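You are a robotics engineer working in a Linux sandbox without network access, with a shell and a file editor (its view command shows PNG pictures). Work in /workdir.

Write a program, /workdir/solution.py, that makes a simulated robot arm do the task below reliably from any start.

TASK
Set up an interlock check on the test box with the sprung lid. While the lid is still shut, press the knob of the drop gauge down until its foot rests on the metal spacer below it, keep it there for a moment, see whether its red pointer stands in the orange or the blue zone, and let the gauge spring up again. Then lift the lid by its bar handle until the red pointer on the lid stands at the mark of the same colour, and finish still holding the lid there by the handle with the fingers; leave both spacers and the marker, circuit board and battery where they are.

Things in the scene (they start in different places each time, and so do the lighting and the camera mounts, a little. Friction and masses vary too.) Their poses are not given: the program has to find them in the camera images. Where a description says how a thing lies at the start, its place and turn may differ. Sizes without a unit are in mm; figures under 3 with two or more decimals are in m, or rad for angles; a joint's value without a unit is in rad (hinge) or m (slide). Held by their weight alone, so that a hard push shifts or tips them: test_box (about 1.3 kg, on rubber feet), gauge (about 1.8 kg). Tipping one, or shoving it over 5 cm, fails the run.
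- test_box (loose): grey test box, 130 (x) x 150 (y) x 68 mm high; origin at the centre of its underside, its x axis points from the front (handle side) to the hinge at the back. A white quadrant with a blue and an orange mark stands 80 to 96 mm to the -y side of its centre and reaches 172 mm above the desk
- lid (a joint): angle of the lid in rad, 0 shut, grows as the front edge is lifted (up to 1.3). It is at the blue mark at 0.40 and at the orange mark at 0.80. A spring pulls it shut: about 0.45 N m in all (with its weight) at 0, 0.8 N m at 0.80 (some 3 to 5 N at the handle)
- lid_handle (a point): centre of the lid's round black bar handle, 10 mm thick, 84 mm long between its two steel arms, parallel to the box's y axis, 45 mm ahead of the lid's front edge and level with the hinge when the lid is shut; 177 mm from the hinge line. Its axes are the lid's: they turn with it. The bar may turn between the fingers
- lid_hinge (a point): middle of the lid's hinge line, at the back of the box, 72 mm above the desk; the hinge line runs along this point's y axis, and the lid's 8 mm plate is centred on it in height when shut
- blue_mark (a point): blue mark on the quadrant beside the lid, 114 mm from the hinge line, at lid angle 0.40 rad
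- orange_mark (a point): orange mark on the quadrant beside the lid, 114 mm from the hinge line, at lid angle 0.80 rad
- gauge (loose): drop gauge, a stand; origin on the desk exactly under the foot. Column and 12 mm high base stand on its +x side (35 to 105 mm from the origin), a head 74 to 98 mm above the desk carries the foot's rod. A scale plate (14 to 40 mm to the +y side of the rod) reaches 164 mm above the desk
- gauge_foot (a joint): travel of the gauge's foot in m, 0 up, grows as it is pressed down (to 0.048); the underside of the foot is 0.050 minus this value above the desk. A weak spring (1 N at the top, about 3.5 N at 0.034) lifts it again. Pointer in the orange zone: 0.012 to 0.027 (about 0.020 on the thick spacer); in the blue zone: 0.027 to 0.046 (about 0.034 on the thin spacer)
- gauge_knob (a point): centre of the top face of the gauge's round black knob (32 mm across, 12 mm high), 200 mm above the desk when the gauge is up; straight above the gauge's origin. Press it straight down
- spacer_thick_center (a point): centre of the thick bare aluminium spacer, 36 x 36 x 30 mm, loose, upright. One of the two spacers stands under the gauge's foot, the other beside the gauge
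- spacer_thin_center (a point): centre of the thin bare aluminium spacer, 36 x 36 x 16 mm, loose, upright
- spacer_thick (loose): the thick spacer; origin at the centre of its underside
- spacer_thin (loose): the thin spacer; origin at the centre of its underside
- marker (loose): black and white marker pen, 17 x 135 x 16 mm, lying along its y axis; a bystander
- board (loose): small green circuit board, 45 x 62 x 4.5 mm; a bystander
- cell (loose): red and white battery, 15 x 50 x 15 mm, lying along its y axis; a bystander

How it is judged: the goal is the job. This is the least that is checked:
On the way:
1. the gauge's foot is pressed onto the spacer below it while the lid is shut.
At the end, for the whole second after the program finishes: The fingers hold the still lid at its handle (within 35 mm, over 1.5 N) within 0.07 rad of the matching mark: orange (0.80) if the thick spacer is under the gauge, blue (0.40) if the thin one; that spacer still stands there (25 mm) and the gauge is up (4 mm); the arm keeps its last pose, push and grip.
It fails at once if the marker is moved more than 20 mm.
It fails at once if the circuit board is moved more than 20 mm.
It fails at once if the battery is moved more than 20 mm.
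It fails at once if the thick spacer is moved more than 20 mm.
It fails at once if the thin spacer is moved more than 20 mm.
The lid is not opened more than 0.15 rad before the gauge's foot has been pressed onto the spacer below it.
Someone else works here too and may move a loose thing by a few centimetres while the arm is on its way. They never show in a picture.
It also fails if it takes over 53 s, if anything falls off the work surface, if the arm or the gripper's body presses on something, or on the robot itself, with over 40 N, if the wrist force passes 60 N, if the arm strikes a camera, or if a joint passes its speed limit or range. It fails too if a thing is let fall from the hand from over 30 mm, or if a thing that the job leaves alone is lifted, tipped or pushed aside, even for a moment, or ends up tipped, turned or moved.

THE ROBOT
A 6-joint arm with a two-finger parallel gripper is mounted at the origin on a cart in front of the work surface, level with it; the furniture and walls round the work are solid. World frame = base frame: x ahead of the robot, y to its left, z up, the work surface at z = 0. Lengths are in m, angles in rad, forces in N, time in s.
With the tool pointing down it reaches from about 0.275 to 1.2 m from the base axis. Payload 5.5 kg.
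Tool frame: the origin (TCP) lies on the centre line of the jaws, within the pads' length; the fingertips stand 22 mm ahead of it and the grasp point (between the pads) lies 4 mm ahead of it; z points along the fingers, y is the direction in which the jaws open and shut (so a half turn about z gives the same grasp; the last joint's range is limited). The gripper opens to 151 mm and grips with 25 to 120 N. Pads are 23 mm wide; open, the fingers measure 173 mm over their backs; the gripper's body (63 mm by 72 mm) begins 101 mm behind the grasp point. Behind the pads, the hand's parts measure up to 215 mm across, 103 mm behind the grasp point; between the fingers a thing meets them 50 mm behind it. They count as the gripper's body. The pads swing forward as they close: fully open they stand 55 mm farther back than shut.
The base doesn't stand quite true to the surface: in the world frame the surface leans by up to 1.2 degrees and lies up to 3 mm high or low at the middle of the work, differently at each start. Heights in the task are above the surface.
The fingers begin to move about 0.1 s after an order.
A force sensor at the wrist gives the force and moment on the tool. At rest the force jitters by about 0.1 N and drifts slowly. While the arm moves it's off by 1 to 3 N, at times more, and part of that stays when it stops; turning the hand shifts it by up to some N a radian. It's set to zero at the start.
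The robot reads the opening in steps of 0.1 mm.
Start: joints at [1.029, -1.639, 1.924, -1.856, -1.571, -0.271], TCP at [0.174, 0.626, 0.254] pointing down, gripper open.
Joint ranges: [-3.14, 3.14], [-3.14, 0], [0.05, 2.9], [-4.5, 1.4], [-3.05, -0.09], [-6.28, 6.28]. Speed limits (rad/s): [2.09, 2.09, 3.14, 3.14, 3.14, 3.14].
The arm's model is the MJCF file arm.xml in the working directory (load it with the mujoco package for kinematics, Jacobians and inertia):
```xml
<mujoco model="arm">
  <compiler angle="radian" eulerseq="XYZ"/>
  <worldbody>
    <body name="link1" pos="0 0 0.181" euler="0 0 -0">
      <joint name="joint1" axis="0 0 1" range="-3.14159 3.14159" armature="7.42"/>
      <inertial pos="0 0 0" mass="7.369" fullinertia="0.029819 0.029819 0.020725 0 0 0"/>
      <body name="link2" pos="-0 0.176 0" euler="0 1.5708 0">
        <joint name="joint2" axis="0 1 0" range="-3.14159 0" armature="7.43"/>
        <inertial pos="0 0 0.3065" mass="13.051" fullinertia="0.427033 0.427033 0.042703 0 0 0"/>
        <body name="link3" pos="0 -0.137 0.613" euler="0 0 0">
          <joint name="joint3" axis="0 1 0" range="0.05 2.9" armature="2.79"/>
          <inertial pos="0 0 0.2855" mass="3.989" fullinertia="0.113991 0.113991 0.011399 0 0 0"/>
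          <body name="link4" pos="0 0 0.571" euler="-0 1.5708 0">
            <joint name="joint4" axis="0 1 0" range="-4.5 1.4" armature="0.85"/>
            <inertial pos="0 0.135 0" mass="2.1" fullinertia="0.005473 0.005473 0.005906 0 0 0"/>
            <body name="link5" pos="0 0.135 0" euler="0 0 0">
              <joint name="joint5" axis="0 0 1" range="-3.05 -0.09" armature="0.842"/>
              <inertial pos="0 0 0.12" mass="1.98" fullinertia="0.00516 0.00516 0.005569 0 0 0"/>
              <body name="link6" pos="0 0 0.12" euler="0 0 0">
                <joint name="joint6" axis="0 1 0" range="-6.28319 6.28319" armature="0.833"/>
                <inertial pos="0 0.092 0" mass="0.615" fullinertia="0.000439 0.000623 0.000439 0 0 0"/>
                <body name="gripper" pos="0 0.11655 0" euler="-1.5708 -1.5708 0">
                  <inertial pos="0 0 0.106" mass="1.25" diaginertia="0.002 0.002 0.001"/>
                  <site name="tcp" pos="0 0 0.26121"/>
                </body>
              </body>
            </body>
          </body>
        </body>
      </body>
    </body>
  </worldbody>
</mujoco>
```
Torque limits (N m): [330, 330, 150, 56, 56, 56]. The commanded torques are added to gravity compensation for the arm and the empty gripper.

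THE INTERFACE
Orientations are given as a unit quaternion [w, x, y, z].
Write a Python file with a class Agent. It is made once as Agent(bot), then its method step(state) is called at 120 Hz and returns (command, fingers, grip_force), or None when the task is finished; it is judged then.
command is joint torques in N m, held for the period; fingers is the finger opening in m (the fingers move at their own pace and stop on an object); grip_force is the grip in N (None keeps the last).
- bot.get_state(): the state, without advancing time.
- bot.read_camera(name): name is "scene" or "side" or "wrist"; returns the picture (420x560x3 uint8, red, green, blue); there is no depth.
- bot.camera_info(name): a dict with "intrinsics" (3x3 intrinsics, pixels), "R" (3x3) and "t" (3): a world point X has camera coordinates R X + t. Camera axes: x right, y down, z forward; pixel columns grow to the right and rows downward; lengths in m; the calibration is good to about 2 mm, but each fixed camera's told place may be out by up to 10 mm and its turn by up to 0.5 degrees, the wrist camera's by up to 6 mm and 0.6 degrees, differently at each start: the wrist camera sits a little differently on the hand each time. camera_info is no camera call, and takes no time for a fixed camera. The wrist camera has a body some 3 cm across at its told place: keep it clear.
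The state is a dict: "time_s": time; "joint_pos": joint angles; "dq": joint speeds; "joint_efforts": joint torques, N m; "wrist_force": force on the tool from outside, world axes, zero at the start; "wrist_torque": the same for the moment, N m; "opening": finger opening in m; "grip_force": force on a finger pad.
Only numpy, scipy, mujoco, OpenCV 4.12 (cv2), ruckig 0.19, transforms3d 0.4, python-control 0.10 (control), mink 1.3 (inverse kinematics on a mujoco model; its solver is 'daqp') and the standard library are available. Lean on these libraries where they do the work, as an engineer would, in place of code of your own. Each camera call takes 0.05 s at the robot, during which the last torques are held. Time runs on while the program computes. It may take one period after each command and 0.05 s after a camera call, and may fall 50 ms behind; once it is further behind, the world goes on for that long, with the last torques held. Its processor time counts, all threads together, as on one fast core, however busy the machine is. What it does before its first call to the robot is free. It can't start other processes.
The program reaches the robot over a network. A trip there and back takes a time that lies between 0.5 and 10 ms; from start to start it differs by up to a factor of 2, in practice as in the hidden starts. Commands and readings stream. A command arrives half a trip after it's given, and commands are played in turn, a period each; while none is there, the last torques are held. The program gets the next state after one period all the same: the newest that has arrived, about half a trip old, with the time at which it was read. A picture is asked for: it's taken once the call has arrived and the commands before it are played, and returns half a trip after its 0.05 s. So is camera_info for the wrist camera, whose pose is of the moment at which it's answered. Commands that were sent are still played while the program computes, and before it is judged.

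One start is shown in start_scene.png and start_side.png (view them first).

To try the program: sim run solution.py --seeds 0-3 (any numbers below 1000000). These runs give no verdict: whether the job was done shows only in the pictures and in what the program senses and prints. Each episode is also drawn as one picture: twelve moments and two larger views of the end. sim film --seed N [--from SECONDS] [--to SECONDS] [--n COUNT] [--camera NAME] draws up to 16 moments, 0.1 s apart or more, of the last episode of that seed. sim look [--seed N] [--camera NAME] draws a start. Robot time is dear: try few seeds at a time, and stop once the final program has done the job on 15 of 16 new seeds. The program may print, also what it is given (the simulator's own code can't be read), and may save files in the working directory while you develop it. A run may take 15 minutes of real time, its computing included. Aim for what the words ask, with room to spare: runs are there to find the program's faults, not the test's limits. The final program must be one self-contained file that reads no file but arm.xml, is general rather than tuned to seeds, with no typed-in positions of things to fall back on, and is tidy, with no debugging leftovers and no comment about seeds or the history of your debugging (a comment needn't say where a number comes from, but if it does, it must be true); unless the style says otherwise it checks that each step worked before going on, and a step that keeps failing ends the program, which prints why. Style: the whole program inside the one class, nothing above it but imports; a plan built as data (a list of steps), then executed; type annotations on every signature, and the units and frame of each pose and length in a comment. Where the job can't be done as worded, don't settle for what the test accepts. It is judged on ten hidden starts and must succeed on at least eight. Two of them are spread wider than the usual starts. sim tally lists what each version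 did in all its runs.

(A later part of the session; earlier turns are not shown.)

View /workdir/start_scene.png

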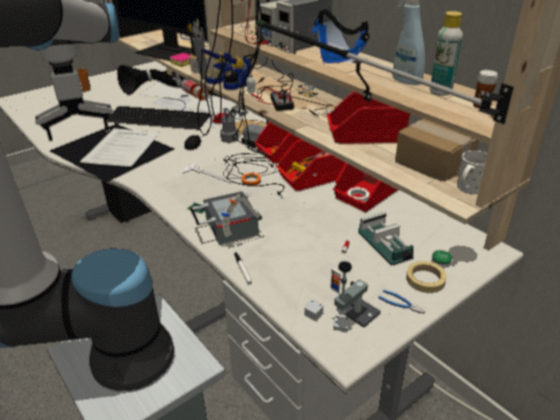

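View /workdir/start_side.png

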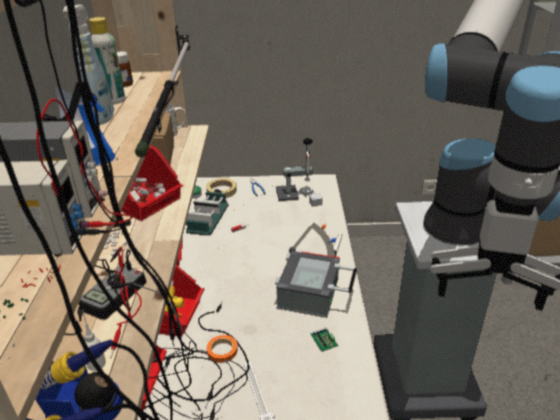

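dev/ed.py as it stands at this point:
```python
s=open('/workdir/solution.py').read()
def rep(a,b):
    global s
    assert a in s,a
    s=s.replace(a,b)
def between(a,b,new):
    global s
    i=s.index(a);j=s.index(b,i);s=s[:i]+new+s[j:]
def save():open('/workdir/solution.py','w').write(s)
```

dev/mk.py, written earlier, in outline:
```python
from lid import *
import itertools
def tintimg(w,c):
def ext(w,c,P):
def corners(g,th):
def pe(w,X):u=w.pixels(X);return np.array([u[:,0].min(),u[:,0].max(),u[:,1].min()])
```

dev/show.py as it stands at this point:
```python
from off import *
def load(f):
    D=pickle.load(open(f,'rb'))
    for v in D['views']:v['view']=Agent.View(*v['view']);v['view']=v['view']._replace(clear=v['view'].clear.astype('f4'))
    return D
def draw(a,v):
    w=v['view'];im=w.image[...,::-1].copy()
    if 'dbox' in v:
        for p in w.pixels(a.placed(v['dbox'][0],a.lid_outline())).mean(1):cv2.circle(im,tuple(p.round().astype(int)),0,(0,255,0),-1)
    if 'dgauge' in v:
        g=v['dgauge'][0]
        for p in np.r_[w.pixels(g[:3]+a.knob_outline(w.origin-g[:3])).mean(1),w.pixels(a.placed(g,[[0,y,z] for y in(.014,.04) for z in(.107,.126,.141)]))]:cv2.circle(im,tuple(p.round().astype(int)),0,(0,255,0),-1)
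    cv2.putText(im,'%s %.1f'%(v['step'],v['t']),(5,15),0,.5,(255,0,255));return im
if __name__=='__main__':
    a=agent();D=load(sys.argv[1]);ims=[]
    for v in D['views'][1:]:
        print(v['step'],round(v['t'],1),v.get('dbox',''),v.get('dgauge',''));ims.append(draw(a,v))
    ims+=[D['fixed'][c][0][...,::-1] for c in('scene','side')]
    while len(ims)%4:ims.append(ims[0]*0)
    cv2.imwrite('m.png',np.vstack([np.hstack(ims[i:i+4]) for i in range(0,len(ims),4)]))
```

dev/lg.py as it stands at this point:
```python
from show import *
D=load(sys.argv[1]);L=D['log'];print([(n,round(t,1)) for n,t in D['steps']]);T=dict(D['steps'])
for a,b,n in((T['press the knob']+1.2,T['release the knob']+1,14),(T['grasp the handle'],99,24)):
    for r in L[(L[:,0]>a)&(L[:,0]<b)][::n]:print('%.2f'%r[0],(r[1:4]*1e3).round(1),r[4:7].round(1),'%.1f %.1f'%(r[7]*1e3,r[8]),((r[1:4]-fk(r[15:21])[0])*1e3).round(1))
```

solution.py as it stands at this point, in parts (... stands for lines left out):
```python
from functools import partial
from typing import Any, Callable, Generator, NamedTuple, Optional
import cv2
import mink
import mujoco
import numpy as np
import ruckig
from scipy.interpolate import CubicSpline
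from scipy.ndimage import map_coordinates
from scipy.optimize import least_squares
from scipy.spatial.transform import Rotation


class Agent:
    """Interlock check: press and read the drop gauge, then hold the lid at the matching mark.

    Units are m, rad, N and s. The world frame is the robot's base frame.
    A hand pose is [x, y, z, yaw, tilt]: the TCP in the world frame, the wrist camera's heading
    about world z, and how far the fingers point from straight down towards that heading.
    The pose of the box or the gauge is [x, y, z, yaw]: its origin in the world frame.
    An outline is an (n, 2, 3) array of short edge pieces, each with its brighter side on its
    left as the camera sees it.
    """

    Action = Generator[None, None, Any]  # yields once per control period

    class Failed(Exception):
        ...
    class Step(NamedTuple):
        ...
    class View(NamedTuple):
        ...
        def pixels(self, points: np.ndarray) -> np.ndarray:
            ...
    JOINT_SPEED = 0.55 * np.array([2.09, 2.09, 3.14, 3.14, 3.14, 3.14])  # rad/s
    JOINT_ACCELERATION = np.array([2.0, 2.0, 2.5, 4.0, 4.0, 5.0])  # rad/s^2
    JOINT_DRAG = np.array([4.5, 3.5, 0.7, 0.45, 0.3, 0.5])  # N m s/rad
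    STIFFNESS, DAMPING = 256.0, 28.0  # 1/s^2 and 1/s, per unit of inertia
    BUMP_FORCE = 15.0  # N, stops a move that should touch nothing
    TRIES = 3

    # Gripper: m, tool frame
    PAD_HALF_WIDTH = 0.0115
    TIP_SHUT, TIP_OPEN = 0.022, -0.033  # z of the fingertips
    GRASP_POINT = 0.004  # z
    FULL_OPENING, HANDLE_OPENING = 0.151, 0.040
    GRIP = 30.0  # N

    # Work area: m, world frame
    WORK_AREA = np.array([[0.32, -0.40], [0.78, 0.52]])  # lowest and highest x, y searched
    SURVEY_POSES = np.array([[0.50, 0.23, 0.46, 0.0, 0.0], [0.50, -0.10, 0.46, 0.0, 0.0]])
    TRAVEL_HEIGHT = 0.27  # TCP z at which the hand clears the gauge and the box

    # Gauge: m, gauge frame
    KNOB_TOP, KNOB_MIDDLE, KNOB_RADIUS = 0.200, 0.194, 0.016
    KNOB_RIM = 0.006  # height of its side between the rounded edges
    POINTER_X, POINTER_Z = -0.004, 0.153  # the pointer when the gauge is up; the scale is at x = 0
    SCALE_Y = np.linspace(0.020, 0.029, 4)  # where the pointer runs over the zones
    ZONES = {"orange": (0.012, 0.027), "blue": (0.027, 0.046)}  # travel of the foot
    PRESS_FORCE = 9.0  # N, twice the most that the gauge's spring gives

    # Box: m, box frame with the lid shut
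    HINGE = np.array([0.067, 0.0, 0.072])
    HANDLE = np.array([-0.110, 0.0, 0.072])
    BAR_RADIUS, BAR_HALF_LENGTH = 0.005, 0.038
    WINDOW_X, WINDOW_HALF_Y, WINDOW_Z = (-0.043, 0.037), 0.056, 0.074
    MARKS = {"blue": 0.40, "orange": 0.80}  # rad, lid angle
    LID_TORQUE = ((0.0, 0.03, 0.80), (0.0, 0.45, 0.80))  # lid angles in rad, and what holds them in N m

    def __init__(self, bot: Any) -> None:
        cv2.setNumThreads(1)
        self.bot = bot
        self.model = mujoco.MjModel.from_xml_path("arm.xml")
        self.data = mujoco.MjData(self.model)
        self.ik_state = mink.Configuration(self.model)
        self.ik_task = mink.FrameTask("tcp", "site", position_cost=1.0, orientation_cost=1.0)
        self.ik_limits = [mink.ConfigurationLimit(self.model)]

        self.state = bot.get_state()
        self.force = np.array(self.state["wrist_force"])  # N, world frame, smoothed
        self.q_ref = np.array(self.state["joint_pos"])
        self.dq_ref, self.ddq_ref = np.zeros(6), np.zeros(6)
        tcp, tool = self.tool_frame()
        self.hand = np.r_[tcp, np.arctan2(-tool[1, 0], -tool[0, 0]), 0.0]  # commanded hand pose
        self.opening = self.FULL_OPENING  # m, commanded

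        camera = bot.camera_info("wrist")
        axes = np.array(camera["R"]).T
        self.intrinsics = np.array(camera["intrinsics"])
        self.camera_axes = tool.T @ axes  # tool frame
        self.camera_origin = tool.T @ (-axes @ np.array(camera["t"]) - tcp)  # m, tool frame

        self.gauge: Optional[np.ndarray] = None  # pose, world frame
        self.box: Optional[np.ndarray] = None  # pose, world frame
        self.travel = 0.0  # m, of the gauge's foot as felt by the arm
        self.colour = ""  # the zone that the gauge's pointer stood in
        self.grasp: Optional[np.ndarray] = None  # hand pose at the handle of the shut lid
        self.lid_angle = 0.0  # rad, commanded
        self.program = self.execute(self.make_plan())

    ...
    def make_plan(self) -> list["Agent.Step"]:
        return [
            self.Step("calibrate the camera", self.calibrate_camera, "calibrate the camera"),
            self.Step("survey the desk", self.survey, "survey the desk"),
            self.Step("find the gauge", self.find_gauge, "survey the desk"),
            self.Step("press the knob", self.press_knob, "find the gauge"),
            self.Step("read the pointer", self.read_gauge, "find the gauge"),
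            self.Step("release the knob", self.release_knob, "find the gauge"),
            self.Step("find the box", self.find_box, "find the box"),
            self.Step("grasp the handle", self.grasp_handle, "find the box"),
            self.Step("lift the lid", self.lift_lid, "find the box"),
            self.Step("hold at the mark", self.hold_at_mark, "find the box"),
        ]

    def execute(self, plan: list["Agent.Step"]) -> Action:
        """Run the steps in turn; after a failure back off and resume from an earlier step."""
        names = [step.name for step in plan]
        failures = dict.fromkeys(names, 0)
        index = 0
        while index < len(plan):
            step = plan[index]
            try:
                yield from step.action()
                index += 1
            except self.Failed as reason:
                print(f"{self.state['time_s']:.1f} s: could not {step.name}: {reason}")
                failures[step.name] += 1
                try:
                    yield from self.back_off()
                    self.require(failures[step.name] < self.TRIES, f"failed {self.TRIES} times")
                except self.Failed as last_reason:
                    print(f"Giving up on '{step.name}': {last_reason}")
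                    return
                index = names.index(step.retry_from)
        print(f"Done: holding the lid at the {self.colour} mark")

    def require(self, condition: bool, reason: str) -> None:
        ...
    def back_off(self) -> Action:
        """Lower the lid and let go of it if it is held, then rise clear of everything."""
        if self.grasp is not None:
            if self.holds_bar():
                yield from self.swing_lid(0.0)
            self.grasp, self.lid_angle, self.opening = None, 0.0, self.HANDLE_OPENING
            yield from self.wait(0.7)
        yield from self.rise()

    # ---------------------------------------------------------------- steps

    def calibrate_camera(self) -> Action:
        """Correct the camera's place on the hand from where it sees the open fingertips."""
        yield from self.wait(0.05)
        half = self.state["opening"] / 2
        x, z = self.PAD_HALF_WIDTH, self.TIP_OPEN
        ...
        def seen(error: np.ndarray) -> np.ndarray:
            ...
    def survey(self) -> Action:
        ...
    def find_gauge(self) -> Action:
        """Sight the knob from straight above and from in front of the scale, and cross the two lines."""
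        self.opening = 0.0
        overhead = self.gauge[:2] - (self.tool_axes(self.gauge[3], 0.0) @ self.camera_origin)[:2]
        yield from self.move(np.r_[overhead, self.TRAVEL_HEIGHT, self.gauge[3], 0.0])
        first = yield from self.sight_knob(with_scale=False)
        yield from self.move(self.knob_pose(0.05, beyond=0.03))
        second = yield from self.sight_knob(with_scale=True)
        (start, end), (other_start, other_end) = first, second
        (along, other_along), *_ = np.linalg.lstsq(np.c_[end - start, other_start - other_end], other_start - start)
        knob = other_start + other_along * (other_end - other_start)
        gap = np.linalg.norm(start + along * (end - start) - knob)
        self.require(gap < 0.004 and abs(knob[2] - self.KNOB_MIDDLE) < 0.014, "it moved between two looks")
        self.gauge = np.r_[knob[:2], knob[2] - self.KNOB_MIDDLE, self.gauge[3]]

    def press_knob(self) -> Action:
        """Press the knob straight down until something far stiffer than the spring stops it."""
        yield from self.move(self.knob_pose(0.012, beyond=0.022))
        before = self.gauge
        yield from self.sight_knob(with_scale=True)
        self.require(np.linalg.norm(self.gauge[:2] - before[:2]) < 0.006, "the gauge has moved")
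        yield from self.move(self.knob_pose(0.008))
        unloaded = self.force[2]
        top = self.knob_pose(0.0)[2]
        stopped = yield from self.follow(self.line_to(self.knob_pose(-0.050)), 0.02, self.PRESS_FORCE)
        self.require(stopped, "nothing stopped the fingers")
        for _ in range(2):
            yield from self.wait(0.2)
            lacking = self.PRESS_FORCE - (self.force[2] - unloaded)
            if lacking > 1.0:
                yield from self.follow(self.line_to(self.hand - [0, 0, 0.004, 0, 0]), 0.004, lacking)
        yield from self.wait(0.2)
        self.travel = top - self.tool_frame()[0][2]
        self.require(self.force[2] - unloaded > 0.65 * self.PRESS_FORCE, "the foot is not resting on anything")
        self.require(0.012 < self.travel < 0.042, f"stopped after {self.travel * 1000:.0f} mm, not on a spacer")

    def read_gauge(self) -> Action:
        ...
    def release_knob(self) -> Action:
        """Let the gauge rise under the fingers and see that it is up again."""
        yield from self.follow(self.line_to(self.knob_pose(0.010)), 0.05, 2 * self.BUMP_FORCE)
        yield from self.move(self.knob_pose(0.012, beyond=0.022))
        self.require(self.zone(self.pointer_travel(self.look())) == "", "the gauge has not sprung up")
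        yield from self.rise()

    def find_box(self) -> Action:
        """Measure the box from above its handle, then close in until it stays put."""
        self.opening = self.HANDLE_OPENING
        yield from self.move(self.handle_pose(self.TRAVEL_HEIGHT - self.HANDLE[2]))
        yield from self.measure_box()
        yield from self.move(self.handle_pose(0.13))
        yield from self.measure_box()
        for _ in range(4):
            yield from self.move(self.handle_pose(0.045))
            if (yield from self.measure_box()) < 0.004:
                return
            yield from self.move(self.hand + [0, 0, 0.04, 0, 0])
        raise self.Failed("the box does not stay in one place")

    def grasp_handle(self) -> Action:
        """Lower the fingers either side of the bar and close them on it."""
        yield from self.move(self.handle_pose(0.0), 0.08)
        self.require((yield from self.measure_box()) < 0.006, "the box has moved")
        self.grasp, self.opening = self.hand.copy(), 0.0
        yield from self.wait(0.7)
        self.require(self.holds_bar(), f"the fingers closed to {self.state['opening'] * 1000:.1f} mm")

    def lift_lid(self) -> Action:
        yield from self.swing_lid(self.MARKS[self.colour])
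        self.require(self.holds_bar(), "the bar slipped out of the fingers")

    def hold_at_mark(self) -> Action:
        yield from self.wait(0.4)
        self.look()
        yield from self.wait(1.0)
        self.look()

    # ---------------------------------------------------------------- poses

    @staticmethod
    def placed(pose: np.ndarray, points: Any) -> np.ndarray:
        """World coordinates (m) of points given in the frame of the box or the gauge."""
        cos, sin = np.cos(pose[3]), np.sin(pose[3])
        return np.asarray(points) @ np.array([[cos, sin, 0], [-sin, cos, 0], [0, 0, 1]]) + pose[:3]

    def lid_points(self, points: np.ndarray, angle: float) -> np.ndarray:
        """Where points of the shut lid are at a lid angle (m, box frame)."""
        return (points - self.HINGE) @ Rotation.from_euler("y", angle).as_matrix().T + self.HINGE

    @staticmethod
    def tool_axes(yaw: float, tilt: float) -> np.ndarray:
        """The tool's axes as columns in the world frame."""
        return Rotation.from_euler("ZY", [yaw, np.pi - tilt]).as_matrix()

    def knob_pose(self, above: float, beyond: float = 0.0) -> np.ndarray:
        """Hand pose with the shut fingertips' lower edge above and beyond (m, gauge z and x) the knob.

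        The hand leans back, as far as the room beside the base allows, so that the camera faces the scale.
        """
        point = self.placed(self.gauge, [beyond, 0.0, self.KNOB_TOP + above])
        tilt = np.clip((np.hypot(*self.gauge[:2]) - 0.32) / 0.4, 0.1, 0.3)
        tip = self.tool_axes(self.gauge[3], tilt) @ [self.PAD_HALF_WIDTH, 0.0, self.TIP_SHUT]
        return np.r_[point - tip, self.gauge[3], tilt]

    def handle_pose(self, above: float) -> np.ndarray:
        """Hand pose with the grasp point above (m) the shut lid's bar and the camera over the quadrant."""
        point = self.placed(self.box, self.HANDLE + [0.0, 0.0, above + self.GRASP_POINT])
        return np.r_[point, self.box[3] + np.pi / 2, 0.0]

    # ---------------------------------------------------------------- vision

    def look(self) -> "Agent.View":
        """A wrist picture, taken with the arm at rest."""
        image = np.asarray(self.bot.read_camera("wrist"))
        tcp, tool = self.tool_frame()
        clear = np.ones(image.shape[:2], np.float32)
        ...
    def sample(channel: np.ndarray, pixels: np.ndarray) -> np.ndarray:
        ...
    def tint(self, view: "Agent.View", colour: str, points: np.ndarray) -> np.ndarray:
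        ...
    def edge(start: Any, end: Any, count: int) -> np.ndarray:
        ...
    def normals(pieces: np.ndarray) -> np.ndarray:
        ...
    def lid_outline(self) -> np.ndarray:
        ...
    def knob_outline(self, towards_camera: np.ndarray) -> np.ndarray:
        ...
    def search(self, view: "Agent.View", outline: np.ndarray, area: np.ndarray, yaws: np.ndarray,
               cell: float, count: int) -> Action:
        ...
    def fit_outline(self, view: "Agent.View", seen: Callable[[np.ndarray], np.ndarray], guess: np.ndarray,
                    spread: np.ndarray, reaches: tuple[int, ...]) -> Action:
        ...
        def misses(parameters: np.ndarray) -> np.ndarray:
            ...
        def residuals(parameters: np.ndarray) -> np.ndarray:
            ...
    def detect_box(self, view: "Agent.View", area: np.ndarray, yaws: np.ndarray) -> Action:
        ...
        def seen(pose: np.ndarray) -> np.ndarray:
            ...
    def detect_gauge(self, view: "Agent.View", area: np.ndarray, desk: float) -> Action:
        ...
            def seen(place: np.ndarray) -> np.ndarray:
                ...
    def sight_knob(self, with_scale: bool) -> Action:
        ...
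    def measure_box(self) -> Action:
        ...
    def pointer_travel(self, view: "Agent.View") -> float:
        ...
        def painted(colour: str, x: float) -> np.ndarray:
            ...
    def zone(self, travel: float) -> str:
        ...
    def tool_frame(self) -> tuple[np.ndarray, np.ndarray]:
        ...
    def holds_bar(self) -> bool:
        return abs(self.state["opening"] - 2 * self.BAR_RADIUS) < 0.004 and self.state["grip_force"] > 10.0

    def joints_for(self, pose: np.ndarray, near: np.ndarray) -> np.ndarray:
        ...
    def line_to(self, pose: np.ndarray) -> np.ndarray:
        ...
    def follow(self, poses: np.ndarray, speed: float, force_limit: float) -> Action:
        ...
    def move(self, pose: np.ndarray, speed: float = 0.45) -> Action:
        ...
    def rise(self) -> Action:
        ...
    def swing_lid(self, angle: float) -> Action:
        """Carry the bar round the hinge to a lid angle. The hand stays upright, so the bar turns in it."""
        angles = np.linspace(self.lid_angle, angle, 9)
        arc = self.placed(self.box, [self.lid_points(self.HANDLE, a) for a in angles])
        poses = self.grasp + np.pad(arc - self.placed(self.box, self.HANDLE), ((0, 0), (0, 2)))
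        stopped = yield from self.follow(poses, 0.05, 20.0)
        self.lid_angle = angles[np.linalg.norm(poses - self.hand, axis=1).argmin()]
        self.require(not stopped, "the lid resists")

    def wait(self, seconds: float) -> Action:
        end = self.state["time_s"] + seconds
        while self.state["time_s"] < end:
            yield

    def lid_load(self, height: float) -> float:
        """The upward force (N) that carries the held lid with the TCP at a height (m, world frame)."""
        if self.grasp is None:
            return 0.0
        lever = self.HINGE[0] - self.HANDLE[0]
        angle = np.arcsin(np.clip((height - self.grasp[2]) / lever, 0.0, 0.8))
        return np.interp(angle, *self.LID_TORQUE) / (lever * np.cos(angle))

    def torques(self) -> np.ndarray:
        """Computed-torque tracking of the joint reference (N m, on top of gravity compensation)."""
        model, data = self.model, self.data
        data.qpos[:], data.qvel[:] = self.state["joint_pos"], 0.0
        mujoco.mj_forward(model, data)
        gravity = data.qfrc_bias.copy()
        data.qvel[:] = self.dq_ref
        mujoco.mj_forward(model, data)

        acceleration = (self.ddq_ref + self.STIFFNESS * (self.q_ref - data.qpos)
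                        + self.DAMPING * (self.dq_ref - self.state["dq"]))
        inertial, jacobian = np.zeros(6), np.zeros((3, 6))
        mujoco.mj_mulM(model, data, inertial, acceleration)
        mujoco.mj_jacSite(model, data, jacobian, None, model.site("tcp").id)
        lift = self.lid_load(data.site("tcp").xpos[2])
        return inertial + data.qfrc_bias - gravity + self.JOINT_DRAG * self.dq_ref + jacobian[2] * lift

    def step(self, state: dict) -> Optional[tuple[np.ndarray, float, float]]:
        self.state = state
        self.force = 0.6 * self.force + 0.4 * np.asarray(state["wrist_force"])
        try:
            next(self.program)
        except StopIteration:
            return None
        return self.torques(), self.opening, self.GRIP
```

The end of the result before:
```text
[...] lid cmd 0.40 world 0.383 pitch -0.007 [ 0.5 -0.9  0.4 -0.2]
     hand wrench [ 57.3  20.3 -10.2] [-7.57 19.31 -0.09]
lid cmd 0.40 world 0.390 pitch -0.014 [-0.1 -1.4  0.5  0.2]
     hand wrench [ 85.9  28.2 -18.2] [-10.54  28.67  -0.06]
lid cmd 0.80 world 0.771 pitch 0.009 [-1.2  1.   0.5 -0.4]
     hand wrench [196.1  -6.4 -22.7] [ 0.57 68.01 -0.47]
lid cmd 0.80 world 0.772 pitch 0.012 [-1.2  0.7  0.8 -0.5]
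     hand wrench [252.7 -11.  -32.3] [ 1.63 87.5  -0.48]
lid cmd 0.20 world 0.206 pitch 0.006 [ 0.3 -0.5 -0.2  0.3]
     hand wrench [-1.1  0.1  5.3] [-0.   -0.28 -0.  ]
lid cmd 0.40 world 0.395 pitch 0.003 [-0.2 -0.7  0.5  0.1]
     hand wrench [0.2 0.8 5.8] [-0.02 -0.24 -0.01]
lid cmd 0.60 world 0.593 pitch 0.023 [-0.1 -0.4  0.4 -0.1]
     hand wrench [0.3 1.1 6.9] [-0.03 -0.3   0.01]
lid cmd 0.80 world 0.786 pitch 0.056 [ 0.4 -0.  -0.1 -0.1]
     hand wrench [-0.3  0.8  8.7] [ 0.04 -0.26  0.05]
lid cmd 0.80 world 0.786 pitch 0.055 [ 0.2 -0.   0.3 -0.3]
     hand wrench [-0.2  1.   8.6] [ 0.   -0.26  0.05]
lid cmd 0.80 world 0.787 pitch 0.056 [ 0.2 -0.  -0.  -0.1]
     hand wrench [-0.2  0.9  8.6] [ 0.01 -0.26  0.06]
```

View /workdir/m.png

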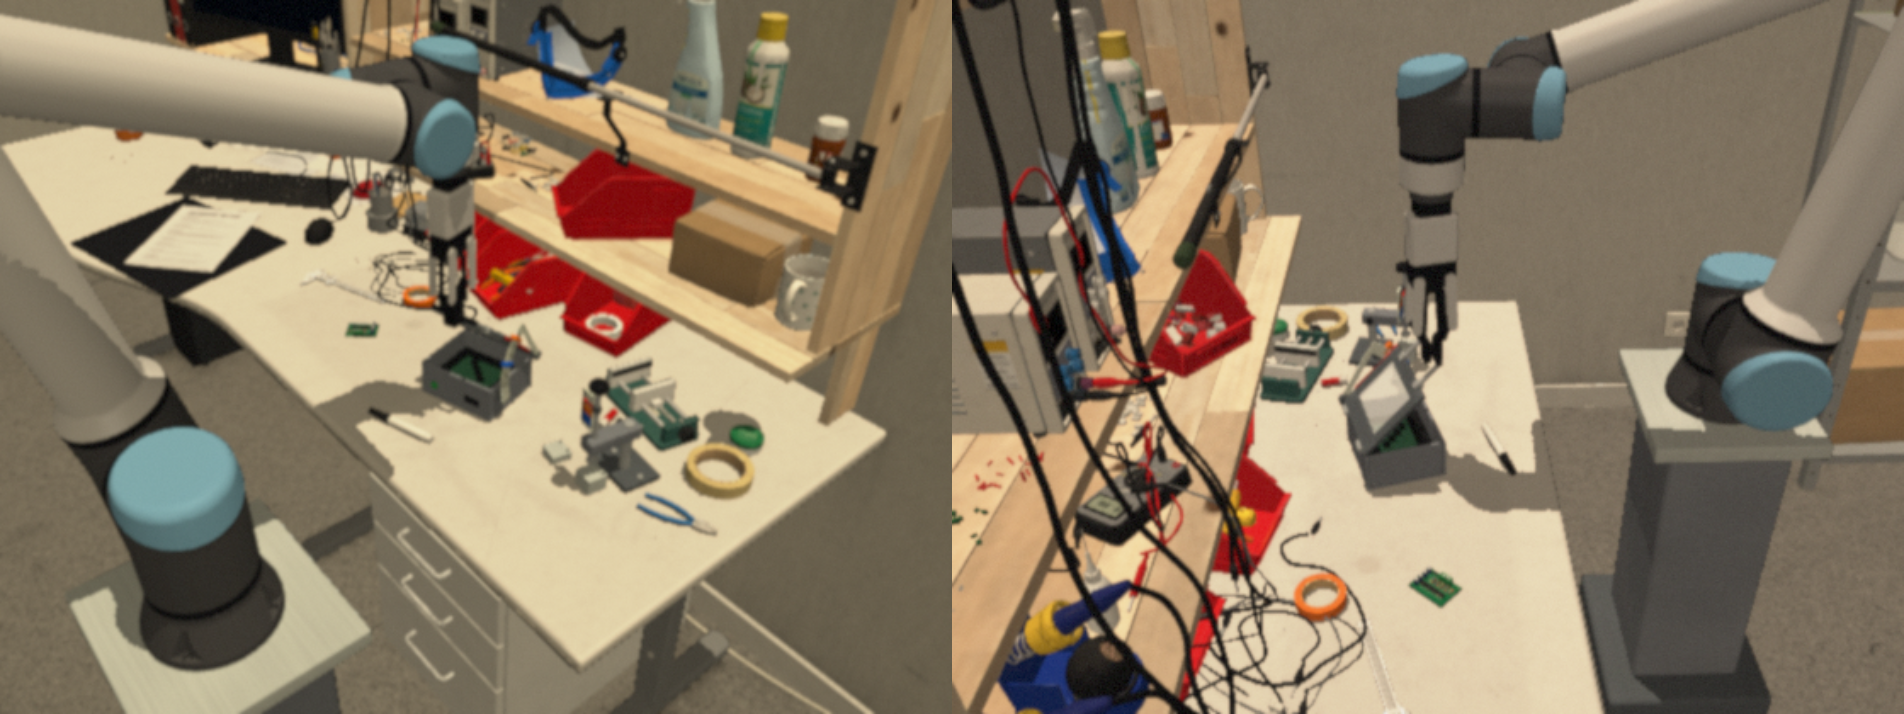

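```bash
cd /workdir; python - <<'E'
import sys;sys.path.insert(0,'dev')
from ed import *
rep('''    A hand pose is [x, y, z, yaw, tilt]: the TCP in the world frame, the wrist camera's heading
    about world z, and how far the fingers point from straight down towards that heading.
''','''    A hand pose is [x, y, z, yaw, tilt, roll]: the TCP in the world frame, the wrist camera's heading
    about world z, and how far the fingers point from straight down towards and to the right of it.
''')
rep("[[0.50, 0.23, 0.46, 0.0, 0.0], [0.50, -0.10, 0.46, 0.0, 0.0]]","[[0.50, 0.20, 0.46, 0.0, 0.0, 0.0], [0.50, -0.10, 0.46, 0.0, 0.0, 0.0]]")
rep("-tool[0, 0]), 0.0]","-tool[0, 0]), 0.0, 0.0]")
rep("self.gauge[3], 0.0])\n","self.gauge[3], 0.0, 0.0])\n")
rep("self.hand - [0, 0, 0.004, 0, 0]","self.hand - [0, 0, 0.004, 0, 0, 0]")
rep("self.gauge[3], tilt]\n","self.gauge[3], tilt, 0.0]\n")
rep("def tool_axes(yaw: float, tilt: float)","def tool_axes(yaw: float, tilt: float = 0.0, roll: float = 0.0)")
rep('"ZY", [yaw, np.pi - tilt]','"ZYX", [yaw, np.pi - tilt, roll]')
rep("self.tool_axes(self.gauge[3], 0.0)","self.tool_axes(self.gauge[3])")
rep("0.151, 0.040","0.151, 0.036")
rep("    GRIP = 30.0  # N\n","    WRIST_LENGTH = 0.38  # from the TCP back to the wrist's centre\n    LIGHT_GRIP, FIRM_GRIP = 30.0, 80.0  # N\n")
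rep("    TRAVEL_HEIGHT =","    WRIST_RADIUS = 0.30  # the wrist's centre keeps this far from the base axis\n    TRAVEL_HEIGHT =")
between("    LID_TORQUE","\n    def __init__",'''    POINTER_END = np.array([-0.062, -0.080, 0.068])  # outer lower edge of the lid's pointer
    MARK_END = np.array([-0.056, -0.091, 0.069])  # outer lower edge of a mark, were it at angle 0
    TWIST_LEAD = 1.08  # rad of hand turn per rad of lid
    DRAW = 0.004  # m towards the box's front per rad of lid
''')
between("    def lid_load","    def torques","")
between("        inertial, jacobian =","    def step(",'''        inertial = np.zeros(6)
        mujoco.mj_mulM(model, data, inertial, acceleration)
        return inertial + data.qfrc_bias - gravity + self.JOINT_DRAG * self.dq_ref

''')
rep("self.opening, self.GRIP","self.opening, self.FIRM_GRIP if self.gripping else self.LIGHT_GRIP")
rep("        self.grasp: Optional[np.ndarray] = None  # hand pose at the handle of the shut lid\n","        self.gripping = False  # whether the fingers are closed at the handle\n")
between("        if self.grasp is not None:","    # ---------------------------------------------------------------- steps",'''        if self.gripping:
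            if self.holds_bar():
                yield from self.swing_lid(0.0)
            self.gripping, self.lid_angle, self.opening = False, 0.0, self.HANDLE_OPENING
            yield from self.wait(0.7)
        yield from self.rise()

''')
between("    def find_box","    # ---------------------------------------------------------------- poses",'''    def find_box(self) -> Action:
        """Measure the box from above its handle, then close in until it stays put."""
        self.opening = self.HANDLE_OPENING
        for height in (self.TRAVEL_HEIGHT - self.HANDLE[2], 0.13):
            yield from self.move(self.handle_pose(height))
            yield from self.measure_box()
        for _ in range(3):
            yield from self.move(self.handle_pose(0.065, self.grasp_roll()))
            if (yield from self.measure_box()) < 0.004:
                return
        raise self.Failed("the box does not stay in one place")

    def grasp_handle(self) -> Action:
        """Slide the fingers in on either side of the bar and close them on it."""
        yield from self.move(self.handle_pose(0.0, self.grasp_roll()), 0.05)
        self.require((yield from self.measure_box()) < 0.005, "the box has moved")
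        yield from self.move(self.handle_pose(0.0, self.grasp_roll()), 0.05)
        self.gripping, self.opening = True, 0.0
        yield from self.wait(0.7)
        self.require(self.holds_bar(), f"the fingers closed to {self.state['opening'] * 1000:.1f} mm")

    def lift_lid(self) -> Action:
        yield from self.swing_lid(self.MARKS[self.colour])
        self.require(self.holds_bar(), "the bar slipped out of the fingers")

    def hold_at_mark(self) -> Action:
        """Compare the lid's pointer with the mark and trim the angle until they line up."""
        for trims_left in (2, 1, 0):
            yield from self.wait(0.4)
            miss = self.pointer_miss(self.look())
            if abs(miss) < 0.012 or abs(miss) > 0.12 or not trims_left:
                break
            yield from self.swing_lid(self.lid_angle - miss)
        report = f"the pointer is {miss:+.3f} rad from the {self.colour} mark"
        self.require(abs(miss) < 0.04, report)
        yield from self.wait(0.5)
        self.require(self.holds_bar(), "the bar slipped out of the fingers")
        print(f"Holding the lid: {report}")

''')
rep('''        print(f"Done: holding the lid at the {self.colour} mark")\n''','')
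between("    def handle_pose","    # ---------------------------------------------------------------- vision",'''    def grasp_roll(self) -> float:
        """How far (rad) the hand leans to the box's front at the grasp, as the room beside the base allows."""
        for roll in np.arange(0.55, 0.2, -0.01):
            wrist = self.placed(self.box, self.HANDLE - [self.WRIST_LENGTH * np.sin(roll), 0.0, 0.0])
            if np.hypot(*wrist[:2]) > self.WRIST_RADIUS:
                break
        return roll

    def handle_pose(self, back: float, roll: float = 0.0, angle: float = 0.0) -> np.ndarray:
        """Hand pose with the grasp point back (m, along the fingers) from the bar at a lid angle.

        The camera is on the quadrant's side. The lid's spring is strong enough to rock the box onto its
        rear feet, so the hand turns a little faster than the lid and draws a little to the front: the
        pads' friction then presses the hinge down, and the pull keeps the front feet on the desk.
        """
        bar = self.placed(self.box, self.lid_points(self.HANDLE, angle) - [self.DRAW * angle, 0.0, 0.0])
        turn = [self.box[3] + np.pi / 2, 0.0, roll - self.TWIST_LEAD * angle]
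        return np.r_[bar - (back + self.GRASP_POINT) * self.tool_axes(*turn)[:, 2], turn]

''')
rep('''    def zone(''','''    def pointer_miss(self, view: "Agent.View") -> float:
        """How far (rad) the lid's pointer stands past the mark of the wanted colour."""
        angles = self.MARKS[self.colour] + np.arange(-0.25, 0.25, 0.002)

        def onset(colour: str, end: np.ndarray) -> float:
            across = end + np.outer(np.linspace(-0.003, 0.003, 5), [0.0, 1.0, 0.0])
            arc = self.placed(self.box, [self.lid_points(across, angle) for angle in angles])
            tint = self.tint(view, colour, arc).max(axis=1)
            self.require(tint.max() > 0.12, f"no {colour} is seen at the quadrant")
            return angles[np.argmax(tint > (tint.max() + tint.min()) / 2)]

        return onset("red", self.POINTER_END) - onset(self.colour, self.MARK_END)

    def zone(''')
rep('''abs(self.state["opening"] - 2 * self.BAR_RADIUS) < 0.004 and self.state["grip_force"] > 10.0''','''0.002 < self.state["opening"] < 2 * self.BAR_RADIUS + 0.003 and self.state["grip_force"] > 20.0''')
between('        """Carry the bar round','        stopped = yield from self.follow(poses','''        """Carry the bar round the hinge to a lid angle (rad)."""
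        angles = np.linspace(self.lid_angle, angle, 9)
        poses = np.array([self.handle_pose(0.0, self.grasp_roll(), between) for between in angles])
''')
rep("self.follow(poses, 0.05, 20.0)","self.follow(poses, 0.045, 25.0)")
save()
E
sed -i 's/grasp=s.grasp/grasp=None/; s/s.q_ref\])/s.q_ref,st["wrist_torque"]])/' dev/wrap.txt
cat > dev/ev.py <<'E'
from mk import *
g=np.array([103.77,123.09,3.05,-96.2])*1e-3
out=[]
for f in sys.argv[1:]:
    D=load(f);print(f,D['colour'],'box',D['box'].round(3));L=D['log']
    V=[v for v in D['views'] if v['step']=='hold at the mark']
    for v in V:
        w=v['view'];x,s=lidfit(a,v,D['box'],v['lid']);E={c:ext(w,c,a.placed(x[:4],a.lid_points(np.array([-.047,-.088,.072]),th))) for c,th in a.MARKS.items()}
        def res(y):return np.concatenate([(pe(w,a.placed(x[:4],a.lid_points(corners(g,th),y[0])))-E[c])[:2] for c,th in a.MARKS.items() if E[c] is not None])
        r=least_squares(res,[0.]);a.box=D['box'];a.colour=D['colour'];p,R=v['tool']
        k=np.searchsorted(L[:,0],v['t']);q=L[k-20:k,9:15].mean(0);qr=L[k-1,15:21];fk(q);J=np.zeros((6,6));mujoco.mj_jacSite(m,d,J[:3],J[3:],0);t=np.zeros(6);mujoco.mj_mulM(m,d,t,256*(qr-q))
        W=np.linalg.solve(J.T,t);Rz=Rot.from_euler('z',-D['box'][3])
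        print('  cmd %.3f window %.3f pitch %.3f -> %.3f | pointer %+.3f'%(v['lid'],x[4],r.x[0],x[4]-r.x[0],a.pointer_miss(w)),'shift',(Rz.apply(x[:3]-D['box'][:3])*1e3).round(1),'bar',(R.T@(a.placed(x[:4],a.lid_points(a.HANDLE,x[4]))-p)*1e3).round(1),'F',Rz.apply(W[:3]).round(1),'M %.2f'%Rz.apply(W[3:])[1],'op %.1f'%(v['op']*1e3))
    if V:
        print('  drift last .5s',((L[-1,1:4]-L[-60,1:4])*1e3).round(2))
        im,info=D['fixed']['scene'];u=proj(cam(dict(info=info)),D['box'][:3]+[0,0,.09]).astype(int)
        rd=[x for x in D['views'] if x['step']=='read the pointer'][-1]['view'].image[120:250,230:360,::-1]
        out.append(np.hstack([cv2.resize(i,(330,330),interpolation=cv2.INTER_CUBIC) for i in(rd,w.image[40:320,70:350,::-1],im[u[1]-55:u[1]+55,u[0]-55:u[0]+55,::-1])]))
if len(out)%2:out.append(out[0]*0)
cv2.imwrite('e.png',np.vstack([np.hstack(out[i:i+2]) for i in range(0,len(out),2)]))
E
cat solution.py dev/wrap.txt > dev/rec.py; cat >> dev/rec.py <<'E'
    def lift_lid(s):
        s.colour='orange'; yield from super().lift_lid()
E
sim run dev/rec.py --seeds 2; f=$(ls data/r_*|tail -1); python dev/ev.py $f; python dev/show.py $f;  python dev/lg.py $f | tail -36
```

View /workdir/m.png

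```text
seed 2: ran (31.33 s, 0.07 s of it while the program computed)
  peaks (forces smoothed over 0.04 s; joint_speed as a share of its limit): {'wrist_N': 11.55, 'joint_speed': 0.55}; upsets: ['test_box was moved 19 mm at 20.3 s']
  printed:
    Gauge reads blue: pointer seen at 34.5 mm, knob pressed by 35.8 mm
    Holding the lid: the pointer is +0.000 rad from the orange mark
    data/r_21816803.pkl cam [ 3.8 -2.7  0.3]
seed 2 drawn, picture: /workdir/pics/film_7_2.png
1 run
data/r_21816803.pkl orange box [ 0.612  0.221  0.    -0.338]
  cmd 0.800 window 0.786 pitch 0.017 -> 0.769 | pointer +0.000 shift [-1.2 -0.4  1.4] bar [-1.   1.3  3.8] F [-1.6  1.4  4.8] M 0.44 op 4.5
  drift last .5s [-0.01  0.01 -0.02]
survey the desk 2.6 (array([ 0.5941,  0.2327,  0.0009, -0.3488]), 0.9903846153846154) (array([ 0.5394, -0.1628,  0.    , -0.42  ]), np.float64(0.4850400583818555))
survey the desk 4.5 (array([ 0.5932,  0.2324,  0.0031, -0.3473]), 0.9038461538461539) (array([ 0.5391, -0.167 ,  0.    , -0.4   ]), np.float64(0.5901597269500295))
find the gauge 6.1  (array([ 0.542 , -0.1683,  0.    , -0.36  ]), np.float64(0.4035720871761441))
find the gauge 7.4  (array([ 0.5407, -0.1681,  0.    , -0.38  ]), np.float64(0.5878016923864682))
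press the knob 8.2  (array([ 0.5412, -0.1681, -0.003 , -0.38  ]), 0.75)
read the pointer 13.2  
release the knob 15.9  
find the box 18.5 (array([ 0.594 ,  0.2309, -0.0006, -0.3442]), 0.8269230769230769) 
find the box 19.5 (array([ 0.5939,  0.2306,  0.0003, -0.3416]), 0.8269230769230769) 
find the box 21.0 (array([ 0.6118,  0.2213, -0.0002, -0.3396]), 0.6923076923076923) 
find the box 21.9 (array([ 0.6125,  0.2211, -0.0009, -0.3458]), 0.6538461538461539) 
grasp the handle 24.0 (array([ 0.6116,  0.2214,  0.0003, -0.3376]), 0.5673076923076923) 
hold at the mark 29.4  
22.72 [483.6 266.8 114.5] [-1.4  1.1 -0.3] 36.0 0.0 [0. 0. 0.]
22.92 [488.6 265.2 106. ] [-1.5  0.6 -0.4] 36.0 0.0 [ 0. -0.  0.]
23.12 [493.5 263.5  97.5] [-1.8  0.3 -0.2] 36.0 0.0 [ 0. -0. -0.]
23.32 [498.5 261.9  89. ] [-1.5  0.7 -0.1] 36.0 0.0 [0. 0. 0.]
23.52 [503.5 260.3  80.5] [-1.7  0.7 -0.2] 36.0 0.0 [0. 0. 0.]
23.72 [506.9 259.1  74.8] [-1.4  0.6 -0.3] 36.0 0.0 [ 0. -0.  0.]
23.92 [507.1 259.1  74.5] [-1.7  0.5 -0.2] 36.0 0.0 [-0.  0.  0.]
24.17 [507.1 259.1  74.5] [-1.4  0.6 -0.3] 36.0 0.0 [0. 0. 0.]
24.37 [506.9 259.   74.6] [-1.3  0.8 -0.6] 36.0 0.0 [-0. -0. -0.]
24.57 [505.9 258.5  75.8] [-1.5  0.8 -0.2] 36.0 0.0 [ 0. -0.  0.]
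24.77 [505.8 258.5  75.8] [-1.6  0.6 -0.3] 36.0 0.0 [-0. -0. -0.]
24.97 [505.8 258.5  75.8] [-1.5  0.8 -0.4] 20.3 0.0 [0. 0. 0.]
25.17 [505.9 258.5  76.2] [-5.4  0.7  3.9] 4.5 77.5 [0.1 0.  0.5]
25.37 [505.9 258.5  76.2] [-5.7  0.9  4.1] 4.5 77.5 [0.1 0.  0.5]
25.57 [505.9 258.5  76.3] [-5.5  1.   3.8] 4.5 77.5 [0.1 0.  0.5]
25.77 [505.9 258.4  79.5] [ 1.2  0.5 -3.8] 4.5 76.7 [ 0.1 -0.1 -0. ]
25.97 [506.4 258.1  88.2] [ 0.9  0.1 -3.3] 4.5 76.7 [ 0.1 -0.2 -0.2]
26.17 [507.3 257.7  97.3] [ 1.3 -0.  -4.1] 4.5 76.7 [ 0.2 -0.4 -0.1]
26.37 [508.6 257.1 106.2] [ 1.3  0.1 -4.2] 4.5 76.7 [ 0.3 -0.5 -0.1]
26.57 [510.3 256.4 115.1] [ 1.2 -0.9 -3.9] 4.5 76.7 [ 0.4 -0.7 -0.2]
26.77 [512.5 255.5 123.8] [ 1.2 -0.6 -3.2] 4.5 76.7 [ 0.5 -0.8 -0.2]
26.97 [515.1 254.4 132.4] [ 0.7 -1.  -4.2] 4.5 76.7 [ 0.5 -1.  -0.2]
27.17 [518.  253.3 140.8] [ 1.4 -0.9 -3.7] 4.5 77.1 [ 0.6 -1.1 -0.3]
27.37 [521.4 252.  149. ] [ 0.1  0.  -4. ] 4.5 77.6 [ 0.6 -1.3 -0.4]
27.57 [525.  250.6 156.9] [ 0.8 -1.6 -4.8] 4.5 77.7 [ 0.6 -1.4 -0.5]
27.77 [529.1 249.  164.7] [ 0.4 -1.3 -4.7] 4.5 78.2 [ 0.6 -1.5 -0.6]
27.97 [533.6 247.4 172.2] [ 0.6 -0.7 -3.9] 4.5 78.7 [ 0.6 -1.6 -0.7]
28.17 [538.3 245.7 179.5] [-0.3 -1.2 -4.2] 4.5 79.4 [ 0.6 -1.6 -0.8]
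28.37 [543.4 244.  186.5] [ 0.2 -1.4 -3.5] 4.5 79.4 [ 0.5 -1.5 -0.9]
28.57 [548.9 242.1 193.2] [-0.2 -1.2 -4.2] 4.5 79.9 [ 0.5 -1.5 -1. ]
28.77 [554.9 240.  199.5] [ 0.2 -1.  -4.1] 4.5 80.3 [ 0.8 -1.5 -1. ]
28.97 [557.5 239.1 202.1] [-0.1 -1.3 -4.7] 4.5 80.4 [ 0.9 -1.5 -1. ]
29.17 [557.5 239.1 202.1] [-0.4 -0.9 -4.5] 4.5 80.4 [ 0.9 -1.5 -1. ]
29.37 [557.5 239.1 202.1] [-0.3 -1.  -4.6] 4.5 80.5 [ 0.9 -1.5 -1. ]
29.62 [557.5 239.1 202.1] [-0.2 -1.1 -4.8] 4.5 80.4 [ 0.9 -1.5 -1. ]
29.82 [557.5 239.1 202.1] [-0.4 -0.9 -4.1] 4.5 80.5 [ 0.9 -1.5 -1. ]
```

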